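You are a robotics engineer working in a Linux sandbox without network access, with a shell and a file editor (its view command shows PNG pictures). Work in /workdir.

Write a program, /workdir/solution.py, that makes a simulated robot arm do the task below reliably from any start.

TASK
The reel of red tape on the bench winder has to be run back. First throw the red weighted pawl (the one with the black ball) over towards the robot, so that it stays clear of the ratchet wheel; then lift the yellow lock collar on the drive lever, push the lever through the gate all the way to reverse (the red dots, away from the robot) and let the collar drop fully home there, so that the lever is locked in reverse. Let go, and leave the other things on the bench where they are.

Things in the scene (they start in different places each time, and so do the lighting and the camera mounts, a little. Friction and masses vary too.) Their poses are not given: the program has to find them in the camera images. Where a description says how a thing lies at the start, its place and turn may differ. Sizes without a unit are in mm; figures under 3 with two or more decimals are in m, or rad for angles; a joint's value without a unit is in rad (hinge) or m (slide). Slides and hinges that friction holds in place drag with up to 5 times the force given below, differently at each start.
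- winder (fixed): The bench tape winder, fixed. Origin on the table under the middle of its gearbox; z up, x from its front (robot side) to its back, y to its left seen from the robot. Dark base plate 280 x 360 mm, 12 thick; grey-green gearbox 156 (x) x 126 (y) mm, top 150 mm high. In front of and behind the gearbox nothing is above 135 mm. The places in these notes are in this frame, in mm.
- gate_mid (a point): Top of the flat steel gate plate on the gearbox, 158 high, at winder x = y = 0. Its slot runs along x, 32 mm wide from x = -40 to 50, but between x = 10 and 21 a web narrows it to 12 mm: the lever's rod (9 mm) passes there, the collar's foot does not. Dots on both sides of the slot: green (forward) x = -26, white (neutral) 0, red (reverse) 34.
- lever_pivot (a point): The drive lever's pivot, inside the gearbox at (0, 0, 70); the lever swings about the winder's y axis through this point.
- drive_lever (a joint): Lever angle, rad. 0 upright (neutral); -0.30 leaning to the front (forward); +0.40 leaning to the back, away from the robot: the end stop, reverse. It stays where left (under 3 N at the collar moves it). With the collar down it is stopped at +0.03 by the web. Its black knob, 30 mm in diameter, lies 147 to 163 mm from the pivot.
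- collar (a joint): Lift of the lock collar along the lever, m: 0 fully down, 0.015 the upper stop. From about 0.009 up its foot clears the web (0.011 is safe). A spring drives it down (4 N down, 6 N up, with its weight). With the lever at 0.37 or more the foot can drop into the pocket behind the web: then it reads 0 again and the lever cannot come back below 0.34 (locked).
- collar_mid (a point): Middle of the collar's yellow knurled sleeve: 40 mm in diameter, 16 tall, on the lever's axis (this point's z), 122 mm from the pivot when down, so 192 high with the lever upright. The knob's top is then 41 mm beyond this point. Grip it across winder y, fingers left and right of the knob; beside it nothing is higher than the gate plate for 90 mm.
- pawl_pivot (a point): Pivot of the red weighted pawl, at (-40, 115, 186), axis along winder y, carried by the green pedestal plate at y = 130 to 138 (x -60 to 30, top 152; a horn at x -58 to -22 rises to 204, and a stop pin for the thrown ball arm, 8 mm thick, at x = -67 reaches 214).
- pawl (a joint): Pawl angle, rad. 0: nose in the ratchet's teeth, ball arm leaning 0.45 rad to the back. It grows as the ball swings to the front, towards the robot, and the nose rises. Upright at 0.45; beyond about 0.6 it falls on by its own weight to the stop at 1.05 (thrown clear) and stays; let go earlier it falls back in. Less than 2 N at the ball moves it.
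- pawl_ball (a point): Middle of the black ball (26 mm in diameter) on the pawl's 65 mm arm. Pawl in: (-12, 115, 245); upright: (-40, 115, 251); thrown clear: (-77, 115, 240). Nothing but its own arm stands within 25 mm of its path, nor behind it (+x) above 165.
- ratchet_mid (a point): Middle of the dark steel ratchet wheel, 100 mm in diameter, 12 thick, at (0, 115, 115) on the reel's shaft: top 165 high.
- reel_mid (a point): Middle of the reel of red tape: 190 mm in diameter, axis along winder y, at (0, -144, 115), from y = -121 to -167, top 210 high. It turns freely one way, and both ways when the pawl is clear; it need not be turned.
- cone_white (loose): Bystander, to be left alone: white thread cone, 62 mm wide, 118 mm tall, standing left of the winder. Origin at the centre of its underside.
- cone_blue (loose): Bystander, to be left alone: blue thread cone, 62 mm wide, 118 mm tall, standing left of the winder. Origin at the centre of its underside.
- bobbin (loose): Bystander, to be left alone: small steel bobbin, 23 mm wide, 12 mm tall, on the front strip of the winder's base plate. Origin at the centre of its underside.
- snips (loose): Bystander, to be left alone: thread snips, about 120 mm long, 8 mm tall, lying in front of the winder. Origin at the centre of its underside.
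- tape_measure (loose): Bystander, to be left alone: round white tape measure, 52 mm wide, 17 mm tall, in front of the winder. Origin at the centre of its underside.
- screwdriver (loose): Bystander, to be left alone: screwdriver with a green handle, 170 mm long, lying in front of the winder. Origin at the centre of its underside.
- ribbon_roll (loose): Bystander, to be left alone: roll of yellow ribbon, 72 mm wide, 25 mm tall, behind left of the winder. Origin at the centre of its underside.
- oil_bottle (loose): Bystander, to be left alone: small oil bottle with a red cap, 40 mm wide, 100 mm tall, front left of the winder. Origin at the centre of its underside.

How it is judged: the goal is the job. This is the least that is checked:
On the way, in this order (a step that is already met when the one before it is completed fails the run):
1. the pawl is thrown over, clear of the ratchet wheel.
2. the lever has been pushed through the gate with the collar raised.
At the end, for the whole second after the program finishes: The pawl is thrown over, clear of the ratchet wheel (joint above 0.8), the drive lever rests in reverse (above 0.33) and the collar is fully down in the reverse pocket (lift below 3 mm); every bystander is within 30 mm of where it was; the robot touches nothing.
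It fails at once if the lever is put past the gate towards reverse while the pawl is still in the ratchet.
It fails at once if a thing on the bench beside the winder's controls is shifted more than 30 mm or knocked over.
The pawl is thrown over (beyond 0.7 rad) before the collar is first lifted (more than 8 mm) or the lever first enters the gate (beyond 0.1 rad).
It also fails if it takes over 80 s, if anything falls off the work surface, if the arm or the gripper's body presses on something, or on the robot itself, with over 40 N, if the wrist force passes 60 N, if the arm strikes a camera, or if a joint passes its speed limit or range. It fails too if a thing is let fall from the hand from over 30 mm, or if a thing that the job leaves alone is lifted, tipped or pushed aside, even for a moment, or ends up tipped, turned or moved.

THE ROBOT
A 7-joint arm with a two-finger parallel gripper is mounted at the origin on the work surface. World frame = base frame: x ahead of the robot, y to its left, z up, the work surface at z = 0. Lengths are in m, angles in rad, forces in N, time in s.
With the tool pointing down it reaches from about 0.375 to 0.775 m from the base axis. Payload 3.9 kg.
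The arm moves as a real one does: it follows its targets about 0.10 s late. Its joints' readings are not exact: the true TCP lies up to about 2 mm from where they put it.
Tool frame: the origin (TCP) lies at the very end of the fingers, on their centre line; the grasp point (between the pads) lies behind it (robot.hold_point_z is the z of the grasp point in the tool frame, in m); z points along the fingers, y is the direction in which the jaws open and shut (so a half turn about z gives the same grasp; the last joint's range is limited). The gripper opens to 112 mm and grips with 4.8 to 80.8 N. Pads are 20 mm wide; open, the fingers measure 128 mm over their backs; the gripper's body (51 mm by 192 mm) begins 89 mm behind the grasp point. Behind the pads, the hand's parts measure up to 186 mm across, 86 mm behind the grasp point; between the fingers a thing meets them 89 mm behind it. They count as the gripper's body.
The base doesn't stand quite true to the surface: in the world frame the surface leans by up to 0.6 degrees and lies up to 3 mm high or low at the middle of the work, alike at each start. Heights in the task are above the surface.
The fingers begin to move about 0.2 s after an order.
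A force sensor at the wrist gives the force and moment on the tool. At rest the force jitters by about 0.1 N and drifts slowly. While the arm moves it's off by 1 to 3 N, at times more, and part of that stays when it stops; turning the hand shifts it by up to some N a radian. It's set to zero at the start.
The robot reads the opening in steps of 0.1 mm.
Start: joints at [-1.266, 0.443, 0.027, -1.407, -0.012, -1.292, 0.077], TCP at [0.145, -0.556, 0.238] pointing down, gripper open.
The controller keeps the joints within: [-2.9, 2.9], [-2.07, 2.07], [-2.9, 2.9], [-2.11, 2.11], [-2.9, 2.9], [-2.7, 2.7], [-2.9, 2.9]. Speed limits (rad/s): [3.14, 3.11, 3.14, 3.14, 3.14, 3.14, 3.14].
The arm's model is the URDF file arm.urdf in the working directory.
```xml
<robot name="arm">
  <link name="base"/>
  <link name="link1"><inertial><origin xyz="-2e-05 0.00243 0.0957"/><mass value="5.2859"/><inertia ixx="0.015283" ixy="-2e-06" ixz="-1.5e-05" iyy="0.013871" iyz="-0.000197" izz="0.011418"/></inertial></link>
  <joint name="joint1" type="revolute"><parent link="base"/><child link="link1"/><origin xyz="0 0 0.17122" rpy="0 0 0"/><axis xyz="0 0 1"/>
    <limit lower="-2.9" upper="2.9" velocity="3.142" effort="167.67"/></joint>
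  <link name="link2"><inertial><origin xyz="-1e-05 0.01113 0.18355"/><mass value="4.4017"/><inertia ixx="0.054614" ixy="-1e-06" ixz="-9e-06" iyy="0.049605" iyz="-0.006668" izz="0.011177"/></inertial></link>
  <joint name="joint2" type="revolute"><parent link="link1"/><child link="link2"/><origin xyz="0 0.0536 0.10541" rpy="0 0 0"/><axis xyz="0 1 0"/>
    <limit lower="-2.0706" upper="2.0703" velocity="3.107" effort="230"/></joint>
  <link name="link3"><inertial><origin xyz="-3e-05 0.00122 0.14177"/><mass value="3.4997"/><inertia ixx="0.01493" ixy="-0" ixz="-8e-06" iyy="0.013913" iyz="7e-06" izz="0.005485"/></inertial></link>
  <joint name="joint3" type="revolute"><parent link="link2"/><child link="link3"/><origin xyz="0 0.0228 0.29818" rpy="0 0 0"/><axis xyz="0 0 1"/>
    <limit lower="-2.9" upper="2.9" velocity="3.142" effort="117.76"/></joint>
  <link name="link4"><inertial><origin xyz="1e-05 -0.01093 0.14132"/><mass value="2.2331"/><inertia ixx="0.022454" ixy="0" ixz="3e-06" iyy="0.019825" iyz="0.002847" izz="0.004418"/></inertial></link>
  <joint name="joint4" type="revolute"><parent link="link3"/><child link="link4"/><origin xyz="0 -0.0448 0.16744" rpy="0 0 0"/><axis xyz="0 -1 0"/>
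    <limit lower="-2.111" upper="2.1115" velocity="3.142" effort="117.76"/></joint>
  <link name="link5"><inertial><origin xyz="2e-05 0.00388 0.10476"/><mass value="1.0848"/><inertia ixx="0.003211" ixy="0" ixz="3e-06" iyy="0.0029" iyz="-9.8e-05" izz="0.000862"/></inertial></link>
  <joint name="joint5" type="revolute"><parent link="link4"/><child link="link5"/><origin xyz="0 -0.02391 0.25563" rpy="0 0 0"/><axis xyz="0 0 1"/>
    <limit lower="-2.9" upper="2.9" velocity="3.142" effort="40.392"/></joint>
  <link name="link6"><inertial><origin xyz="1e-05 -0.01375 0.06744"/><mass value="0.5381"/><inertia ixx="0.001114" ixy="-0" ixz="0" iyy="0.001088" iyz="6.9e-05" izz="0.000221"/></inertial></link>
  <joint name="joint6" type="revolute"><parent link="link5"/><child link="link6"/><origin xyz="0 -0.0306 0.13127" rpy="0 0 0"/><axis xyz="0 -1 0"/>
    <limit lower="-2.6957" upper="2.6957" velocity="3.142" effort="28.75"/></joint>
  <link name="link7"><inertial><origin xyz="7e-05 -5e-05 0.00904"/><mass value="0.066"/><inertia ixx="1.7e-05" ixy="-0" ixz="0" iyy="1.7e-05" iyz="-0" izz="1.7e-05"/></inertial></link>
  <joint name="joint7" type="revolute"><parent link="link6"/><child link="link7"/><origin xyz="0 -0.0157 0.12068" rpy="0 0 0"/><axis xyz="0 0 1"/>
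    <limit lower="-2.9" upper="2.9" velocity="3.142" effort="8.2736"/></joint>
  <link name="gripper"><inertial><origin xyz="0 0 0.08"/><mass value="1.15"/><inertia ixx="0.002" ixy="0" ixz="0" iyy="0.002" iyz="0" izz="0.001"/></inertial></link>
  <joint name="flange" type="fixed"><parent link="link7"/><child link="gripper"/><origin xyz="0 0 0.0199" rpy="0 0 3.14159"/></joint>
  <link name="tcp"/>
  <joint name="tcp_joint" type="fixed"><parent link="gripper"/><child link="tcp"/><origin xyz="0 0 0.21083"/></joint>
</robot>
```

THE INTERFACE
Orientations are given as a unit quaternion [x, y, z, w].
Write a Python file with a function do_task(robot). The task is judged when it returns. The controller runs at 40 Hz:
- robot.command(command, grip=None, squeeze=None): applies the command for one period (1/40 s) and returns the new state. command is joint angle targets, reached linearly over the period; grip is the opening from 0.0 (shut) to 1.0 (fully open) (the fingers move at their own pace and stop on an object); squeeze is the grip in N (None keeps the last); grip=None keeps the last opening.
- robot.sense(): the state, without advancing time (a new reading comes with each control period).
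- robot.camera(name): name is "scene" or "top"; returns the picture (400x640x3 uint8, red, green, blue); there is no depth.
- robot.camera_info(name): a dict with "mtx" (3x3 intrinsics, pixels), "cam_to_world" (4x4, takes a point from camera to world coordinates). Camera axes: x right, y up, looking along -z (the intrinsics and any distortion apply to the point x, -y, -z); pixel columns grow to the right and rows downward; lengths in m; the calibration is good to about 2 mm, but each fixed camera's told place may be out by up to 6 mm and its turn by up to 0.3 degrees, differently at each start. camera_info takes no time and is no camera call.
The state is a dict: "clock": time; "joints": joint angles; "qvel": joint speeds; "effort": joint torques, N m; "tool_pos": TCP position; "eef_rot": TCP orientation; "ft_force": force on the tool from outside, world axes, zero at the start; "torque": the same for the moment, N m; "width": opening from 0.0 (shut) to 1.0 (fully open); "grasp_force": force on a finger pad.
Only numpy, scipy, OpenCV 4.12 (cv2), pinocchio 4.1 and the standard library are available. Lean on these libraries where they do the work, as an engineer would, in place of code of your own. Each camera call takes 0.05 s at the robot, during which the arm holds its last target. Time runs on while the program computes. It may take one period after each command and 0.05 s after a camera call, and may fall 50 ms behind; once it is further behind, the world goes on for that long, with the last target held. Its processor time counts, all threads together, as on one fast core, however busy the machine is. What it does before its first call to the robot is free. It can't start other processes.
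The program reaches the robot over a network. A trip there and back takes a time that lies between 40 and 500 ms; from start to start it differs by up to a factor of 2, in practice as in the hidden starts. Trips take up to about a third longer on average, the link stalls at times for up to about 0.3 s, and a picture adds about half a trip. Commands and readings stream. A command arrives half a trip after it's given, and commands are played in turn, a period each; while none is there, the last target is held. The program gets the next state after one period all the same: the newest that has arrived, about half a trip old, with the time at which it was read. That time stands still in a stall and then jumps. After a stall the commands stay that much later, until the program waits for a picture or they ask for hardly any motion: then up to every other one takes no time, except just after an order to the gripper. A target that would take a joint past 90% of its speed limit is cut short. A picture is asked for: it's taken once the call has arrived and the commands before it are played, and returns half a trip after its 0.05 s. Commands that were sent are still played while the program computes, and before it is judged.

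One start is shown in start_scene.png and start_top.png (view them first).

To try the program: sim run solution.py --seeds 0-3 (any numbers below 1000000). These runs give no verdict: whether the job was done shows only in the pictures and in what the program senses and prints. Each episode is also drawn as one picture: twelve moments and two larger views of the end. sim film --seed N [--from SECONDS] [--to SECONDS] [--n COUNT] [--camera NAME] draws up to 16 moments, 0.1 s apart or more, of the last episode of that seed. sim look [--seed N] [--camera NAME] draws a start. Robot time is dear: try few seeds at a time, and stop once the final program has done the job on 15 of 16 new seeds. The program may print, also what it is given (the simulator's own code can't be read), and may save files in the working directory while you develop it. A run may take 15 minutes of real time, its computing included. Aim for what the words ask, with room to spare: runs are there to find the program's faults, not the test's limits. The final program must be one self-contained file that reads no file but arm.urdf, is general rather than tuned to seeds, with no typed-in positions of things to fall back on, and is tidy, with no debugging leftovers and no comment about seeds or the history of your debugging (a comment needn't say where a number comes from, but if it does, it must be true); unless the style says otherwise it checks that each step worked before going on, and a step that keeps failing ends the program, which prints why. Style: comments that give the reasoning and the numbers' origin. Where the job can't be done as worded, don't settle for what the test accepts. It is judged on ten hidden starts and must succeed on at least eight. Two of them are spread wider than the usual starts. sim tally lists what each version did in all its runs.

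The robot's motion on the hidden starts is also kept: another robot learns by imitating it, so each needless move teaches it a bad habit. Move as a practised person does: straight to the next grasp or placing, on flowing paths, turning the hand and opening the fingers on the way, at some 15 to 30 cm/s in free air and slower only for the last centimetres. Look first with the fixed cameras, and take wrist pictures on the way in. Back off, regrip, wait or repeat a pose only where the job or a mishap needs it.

View /workdir/start_scene.png

View /workdir/start_top.png

```bash
cd /workdir; ls -la; sim --help; sim run --help; sim look --help; sim film --help; nproc; which python python3; python3 -c "import matplotlib"
```

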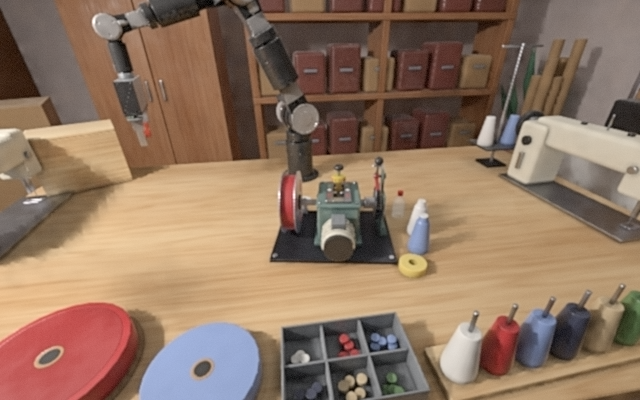

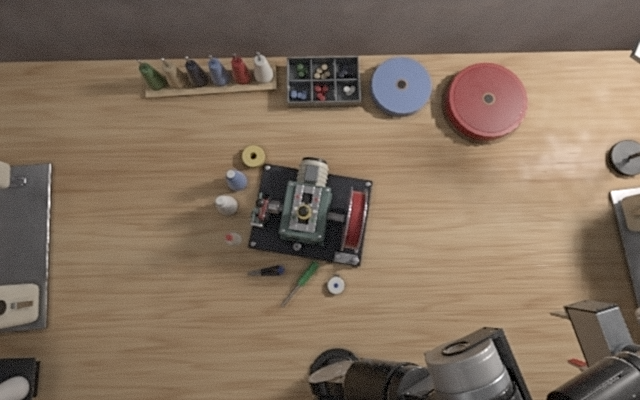

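```text
total 744
drwxr-xr-x  3 agent agent   4096 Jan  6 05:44 .
drwxr-xr-x 23 root  root    4096 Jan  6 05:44 ..
-rw-r--r--  1 agent agent   3468 Jan  1  1970 arm.urdf
drwxr-xr-x  2 agent agent   4096 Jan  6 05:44 pics
-rw-r--r--  1 agent agent 362937 Jan  1  1970 start_scene.png
-rw-r--r--  1 agent agent 377834 Jan  1  1970 start_top.png
usage: sim [-h] {run,look,film,tally} ...

positional arguments:
  {run,look,film,tally}

options:
  -h, --help            show this help message and exit
usage: sim run [-h] [--seeds SEEDS] [--film] program

positional arguments:
  program

options:
  -h, --help     show this help message and exit
  --seeds SEEDS
  --film
usage: sim look [-h] [--seed SEED] [--camera CAMERA]

options:
  -h, --help       show this help message and exit
  --seed SEED
  --camera CAMERA
usage: sim film [-h] [--seed SEED] [--from START] [--to STOP] [--n N]
                [--camera CAMERA]

options:
  -h, --help       show this help message and exit
  --seed SEED
  --from START
  --to STOP
  --n N
  --camera CAMERA
4
/bin/python
/bin/python3
Traceback (most recent call last):
  File "<string>", line 1, in <module>
    import matplotlib
ModuleNotFoundError: No module named 'matplotlib'
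```

```bash
cd /workdir; mkdir -p dev data; cat > dev/probe.py <<'E'
import numpy as np, pickle, time, os
def do_task(robot):
    s=robot.sense(); print(s, robot.hold_point_z, [a for a in dir(robot) if a[0]!='_'])
    d={}
    for c in ("scene","top"):
        d[c]=robot.camera(c); d[c+"_info"]=robot.camera_info(c); print(c,d[c+"_info"], robot.sense()["clock"])
    d['top2']=robot.camera('top')
    n=len(os.listdir('data'))
    pickle.dump(d,open(f'data/p{time.time():.3f}.pkl','wb'))
E
sim run dev/probe.py --seeds 0; ls data pics; sim look --seed 1 --camera top; cat arm.urdf | head -5
```

```text
seed 0: ran (2.42 s)
  peaks (forces smoothed over 0.04 s; joint_speed as a share of its limit): {'wrist_N': 0.14, 'joint_speed': 0.0}
  printed:
    {'clock': 0.0, 'joints': array([-1.26610237,  0.44352228,  0.0275118 , -1.40801586, -0.01209635,
           -1.29162871,  0.07702118]), 'qvel': array([-0.00316317, -0.00136714, -0.00254391, -0.00017269,  0.00173708,
            0.00523435,  0.00052172]), 'effort': array([-2.58568106e-01, -3.29425901e+01, -1.60186518e+00,  1.78141125e+01,
           -7.48775543e-01, -2.30179493e-03,  1.27582389e-02]), 'tool_pos': array([ 0.14546178, -0.55591491,  0.23783437]), 'eef_rot': array([ 7.91546003e-01, -6.11109174e-01, -5.38713839e-04, -4.61767851e-04]), 'ft_force': array([0., 0., 0.]), 'torque': array([-0.00419707, -0.00271482, -0.00631306]), 'grasp_force': 0.0, 'width': 0.9999999999999999} -0.0115 ['MotionError', 'camera', 'camera_info', 'command', 'hold_point_z', 'sense']
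    scene {'mtx': array([[290.6942661 ,   0.        , 324.0889664 ],
           [  0.        , 290.6942661 , 201.88243269],
           [  0.        ,   0.        ,   1.        ]]), 'cam_to_world': array([[ 0.15119715, -0.48170869,  0.86318953,  1.25806221],
           [ 0.98847223,  0.0667181 , -0.13590931, -0.06298438],
           [ 0.00787833,  0.87378798,  0.48624325,  0.56231201],
           [ 0.        ,  0.        ,  0.        ,  1.        ]])} 0.2667
    top {'mtx': array([[404.5904424 ,   0.        , 318.17314277],
           [  0.        , 404.5904424 , 195.33110241],
           [  0.        ,   0.        ,   1.        ]]), 'cam_to_world': array([[-0.02621158,  0.97772099, -0.20826573,  0.30541193],
           [-0.9996516 , -0.02628285,  0.00242551,  0.03959618],
           [-0.00310235,  0.20825674,  0.97806927,  1.27611715],
           [ 0.        ,  0.        ,  0.        ,  1.        ]])} 0.6333
1 run
data:
p1799214323.143.pkl

pics:
picture: /workdir/pics/look_1.png
<robot name="arm">
  <link name="base"/>
  <link name="link1"><inertial><origin xyz="-2e-05 0.00243 0.0957"/><mass value="5.2859"/><inertia ixx="0.015283" ixy="-2e-06" ixz="-1.5e-05" iyy="0.013871" iyz="-0.000197" izz="0.011418"/></inertial></link>
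  <joint name="joint1" type="revolute"><parent link="base"/><child link="link1"/><origin xyz="0 0 0.17122" rpy="0 0 0"/><axis xyz="0 0 1"/>
    <limit lower="-2.9" upper="2.9" velocity="3.142" effort="167.67"/></joint>
```

```bash
cd /workdir; cat > dev/zoom.py <<'E'
import cv2,pickle,glob,numpy as np
d=pickle.load(open(sorted(glob.glob('data/p*.pkl'))[0],'rb'))
print(d['top_info'].keys())
for c,(x,y) in (('top',(310,215)),('scene',(335,210))):
    pass
a=cv2.imread('start_top.png')[140:290,225:395]; b=cv2.imread('start_scene.png')[135:285,255:425]
cv2.imwrite('pics/z.png',np.hstack([cv2.resize(i,None,fx=5.5,fy=5.5,interpolation=cv2.INTER_CUBIC) for i in (a,b)]))
cv2.imwrite('pics/z0.png',np.vstack([d['top'],d['scene']])[:,:,::-1])
E
python dev/zoom.py; python -c "
import cv2;print(cv2.imread('pics/look_1.png').shape)"
```

View /workdir/pics/z.png

View /workdir/pics/look_1.png

View /workdir/pics/z0.png

```text
dict_keys(['mtx', 'cam_to_world'])
(400, 640, 3)
```

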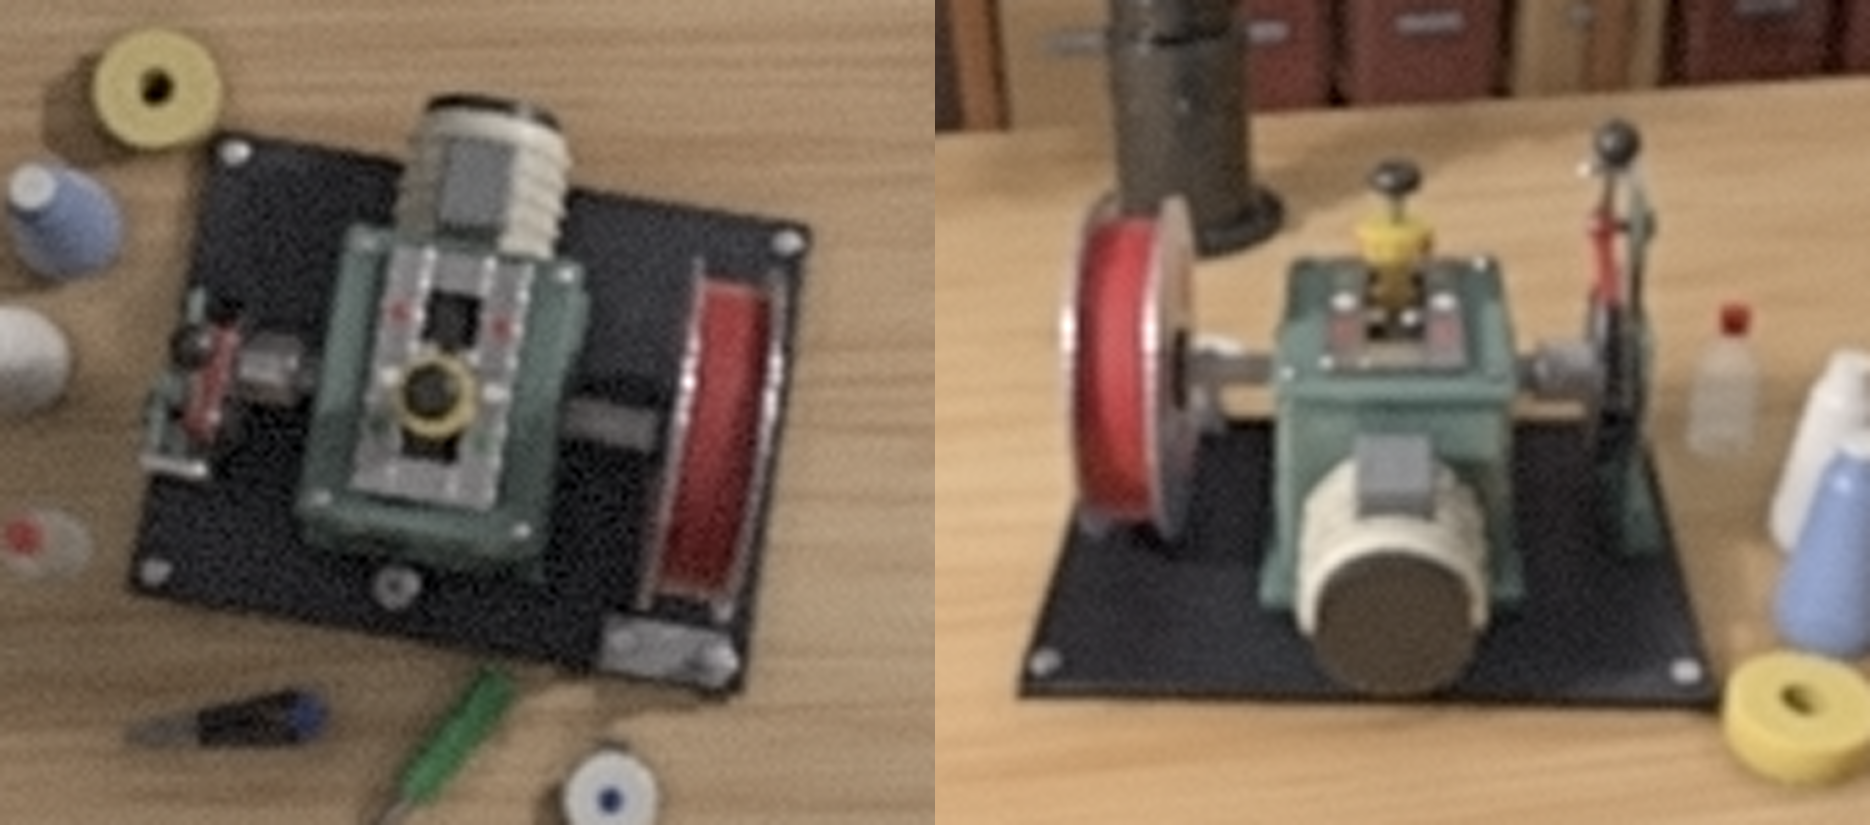

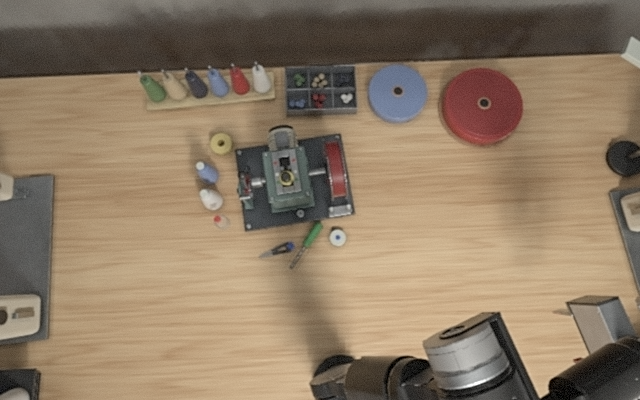

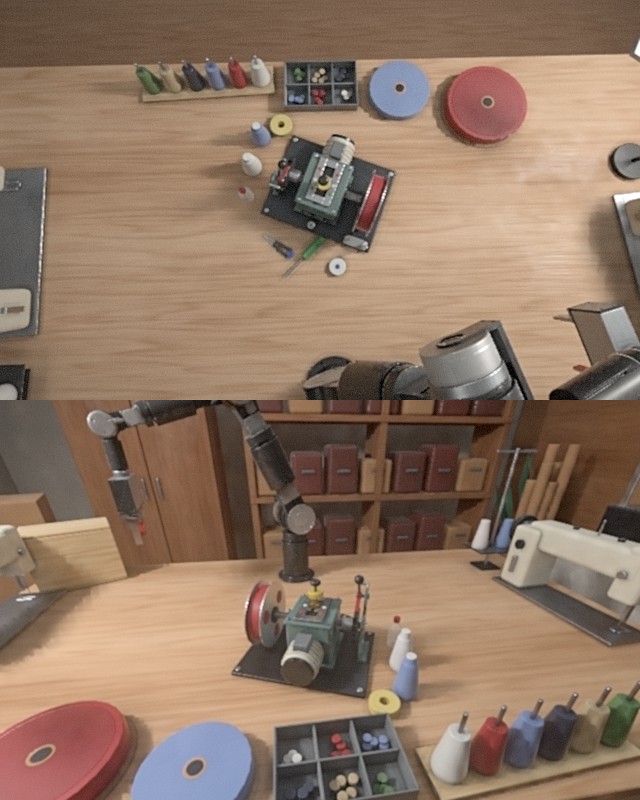

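```bash
cd /workdir; mkdir -p looks; time (for s in $(seq 2 17); do for c in top scene; do sim look --seed $s --camera $c >/dev/null; cp pics/look_$s.png looks/${c}_$s.png; done; done); python - <<'E'
import cv2,numpy as np
for c,(y0,y1,x0,x1) in (('top',(90,310,180,460)),('scene',(120,340,180,460))):
    t=[cv2.resize(cv2.imread(f'looks/{c}_{s}.png')[y0:y1,x0:x1],None,fx=1.6,fy=1.6,interpolation=cv2.INTER_CUBIC) for s in range(2,18)]
    cv2.imwrite(f'pics/m_{c}.png',np.vstack([np.hstack(t[i:i+4]) for i in range(0,16,4)]))
E
sim tally
```

View /workdir/pics/m_top.png

View /workdir/pics/m_scene.png

```text
version 1, dev/probe.py: 1 runs, on seeds 0; peak wrist force 0 N, highest fall 0 mm, largest shift of a thing to be left alone 0 mm
The program as it stands hasn't run.

real	1m2.668s
user	0m1.207s
sys	0m0.390s
```

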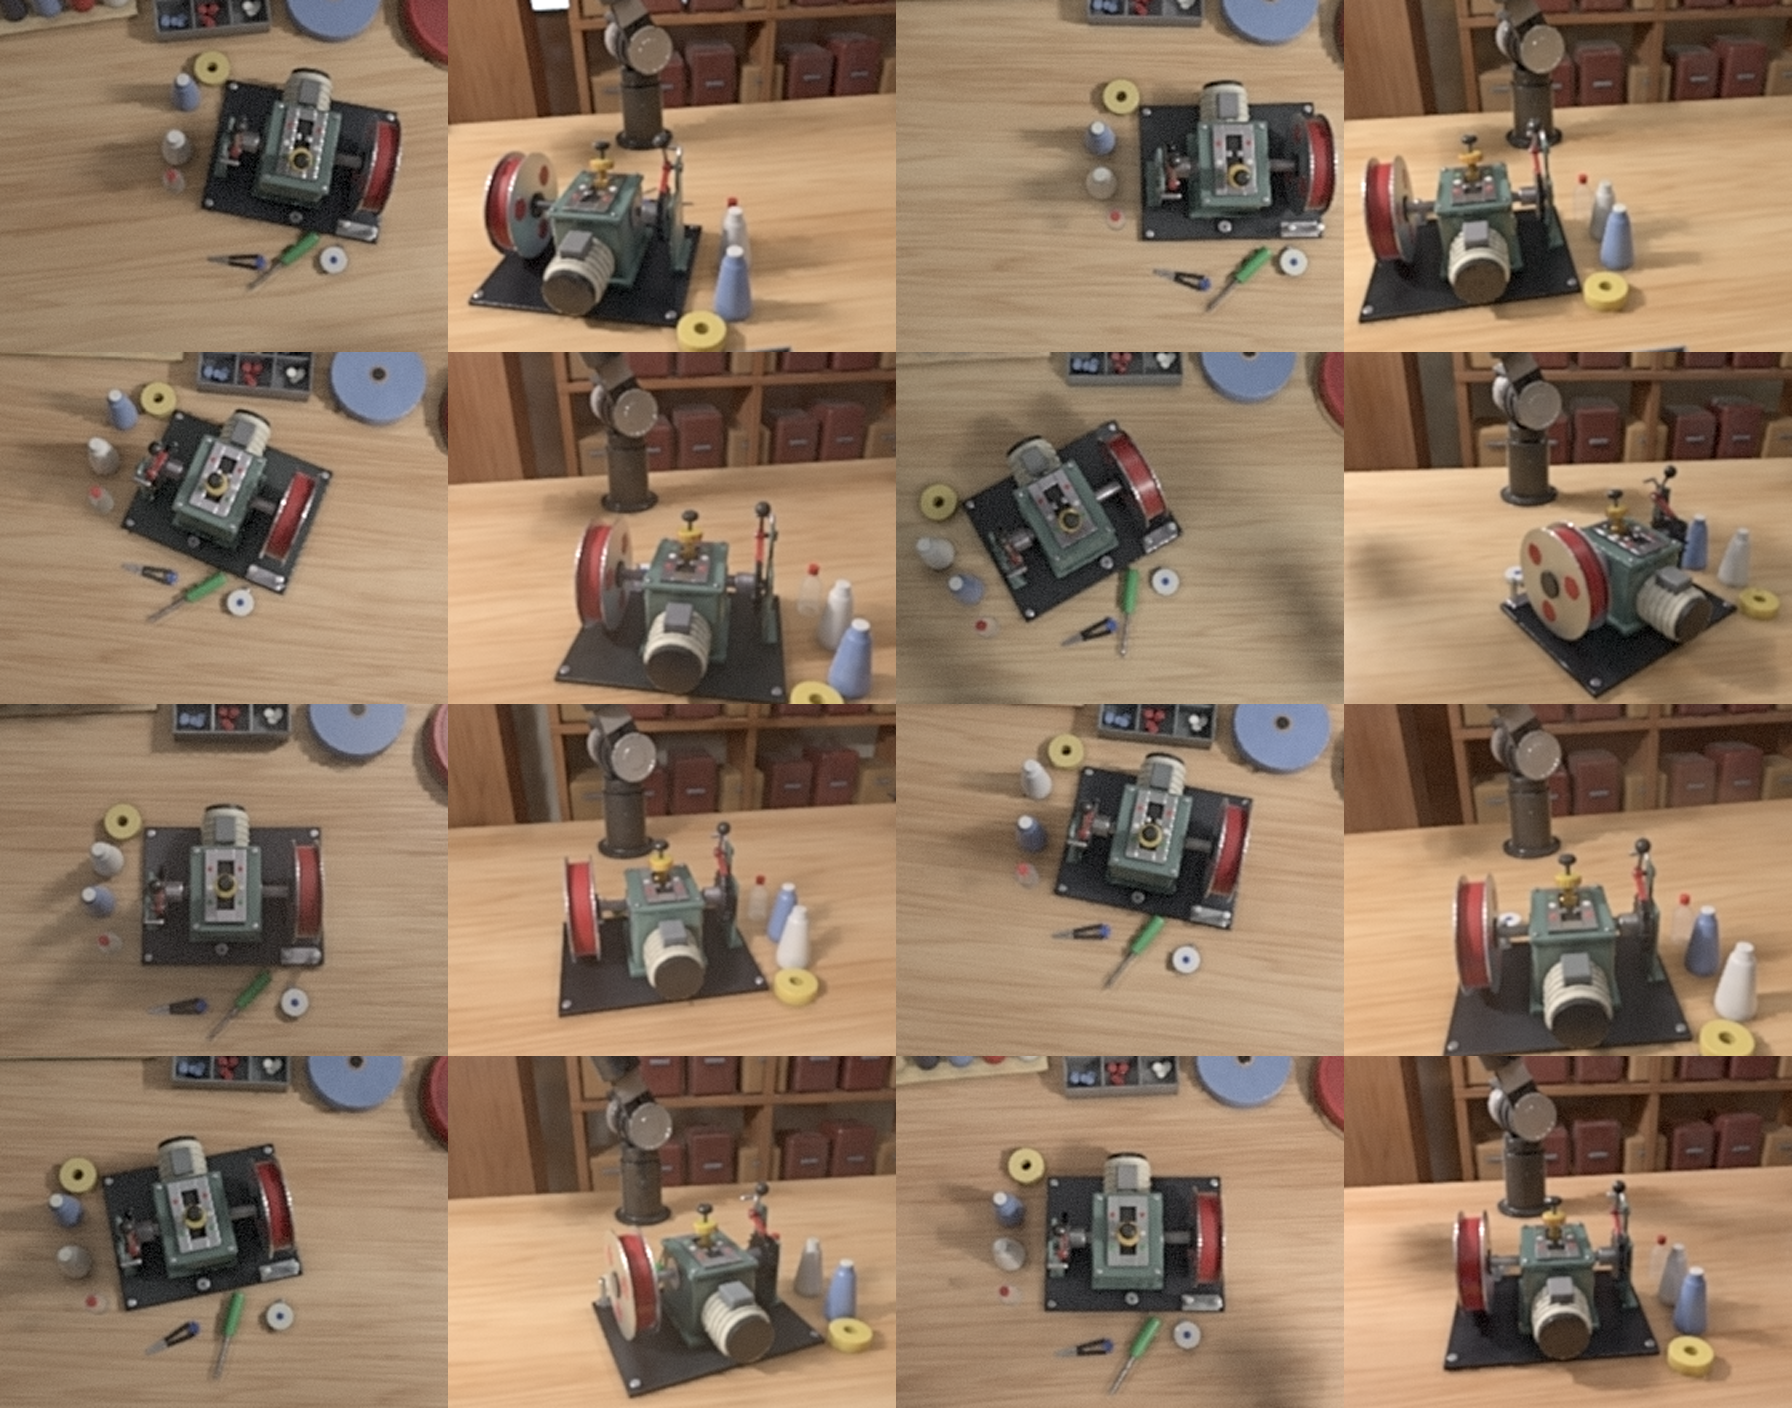

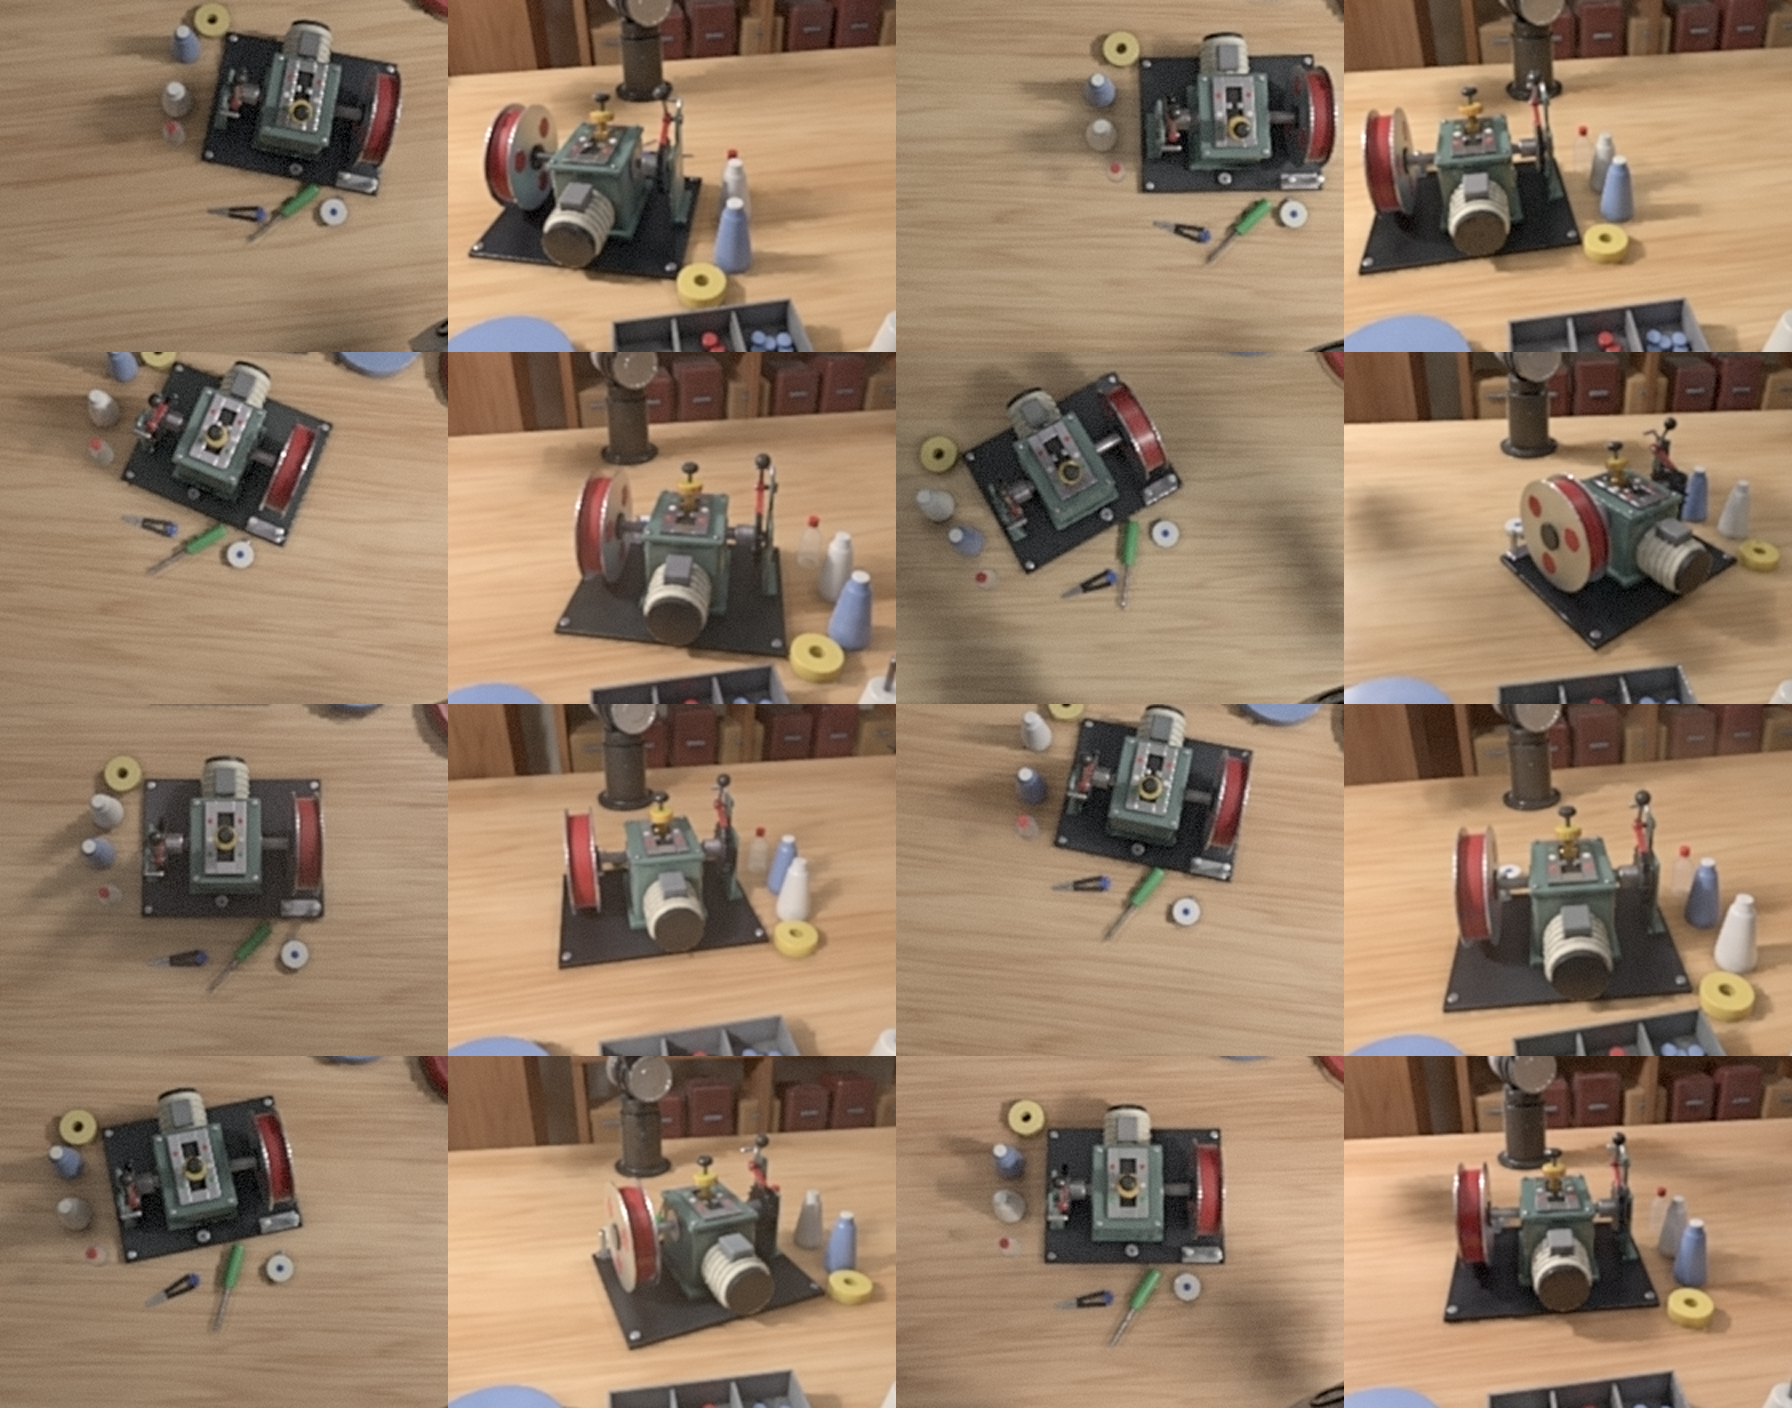

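```bash
cd /workdir; ls pics; sim look --seed 3 --camera top; sim look --seed 3 --camera scene; sim run dev/probe.py --seeds 1-7 | grep -E "^seed|\]\)\} 0"; ls data
```

```text
look_1.png
look_10.png
look_11.png
look_12.png
look_13.png
look_14.png
look_15.png
look_16.png
look_17.png
look_18.png
look_19.png
look_2.png
look_20.png
look_21.png
look_22.png
look_23.png
look_24.png
look_25.png
look_26.png
look_27.png
look_28.png
look_29.png
look_3.png
look_30.png
look_31.png
look_32.png
look_33.png
look_4.png
look_5.png
look_6.png
look_7.png
look_8.png
look_9.png
m_scene.png
m_top.png
z.png
z0.png
picture: /workdir/pics/look_34.png
picture: /workdir/pics/look_35.png
seed 1: ran (2.85 s)
           [ 0.        ,  0.        ,  0.        ,  1.        ]])} 0.35
           [ 0.        ,  0.        ,  0.        ,  1.        ]])} 0.8417
seed 2: ran (2.51 s)
           [ 0.        ,  0.        ,  0.        ,  1.        ]])} 0.275
             1.00000000e+00]])} 0.6917
seed 3: ran (2.16 s)
           [ 0.        ,  0.        ,  0.        ,  1.        ]])} 0.2
           [ 0.        ,  0.        ,  0.        ,  1.        ]])} 0.5
seed 4: ran (2.51 s)
           [ 0.        ,  0.        ,  0.        ,  1.        ]])} 0.2667
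           [ 0.        ,  0.        ,  0.        ,  1.        ]])} 0.6833
seed 5: ran (2.42 s)
           [ 0.        ,  0.        ,  0.        ,  1.        ]])} 0.2667
           [ 0.        ,  0.        ,  0.        ,  1.        ]])} 0.625
seed 6: ran (2.2 s)
           [ 0.        ,  0.        ,  0.        ,  1.        ]])} 0.2083
             1.00000000e+00]])} 0.5167
seed 7: ran (2.57 s)
           [ 0.        ,  0.        ,  0.        ,  1.        ]])} 0.3
           [ 0.        ,  0.        ,  0.        ,  1.        ]])} 0.7083
p1799214323.143.pkl
p1799214512.161.pkl
p1799214512.309.pkl
p1799214512.442.pkl
p1799214513.112.pkl
p1799214517.173.pkl
p1799214517.231.pkl
p1799214517.969.pkl
```

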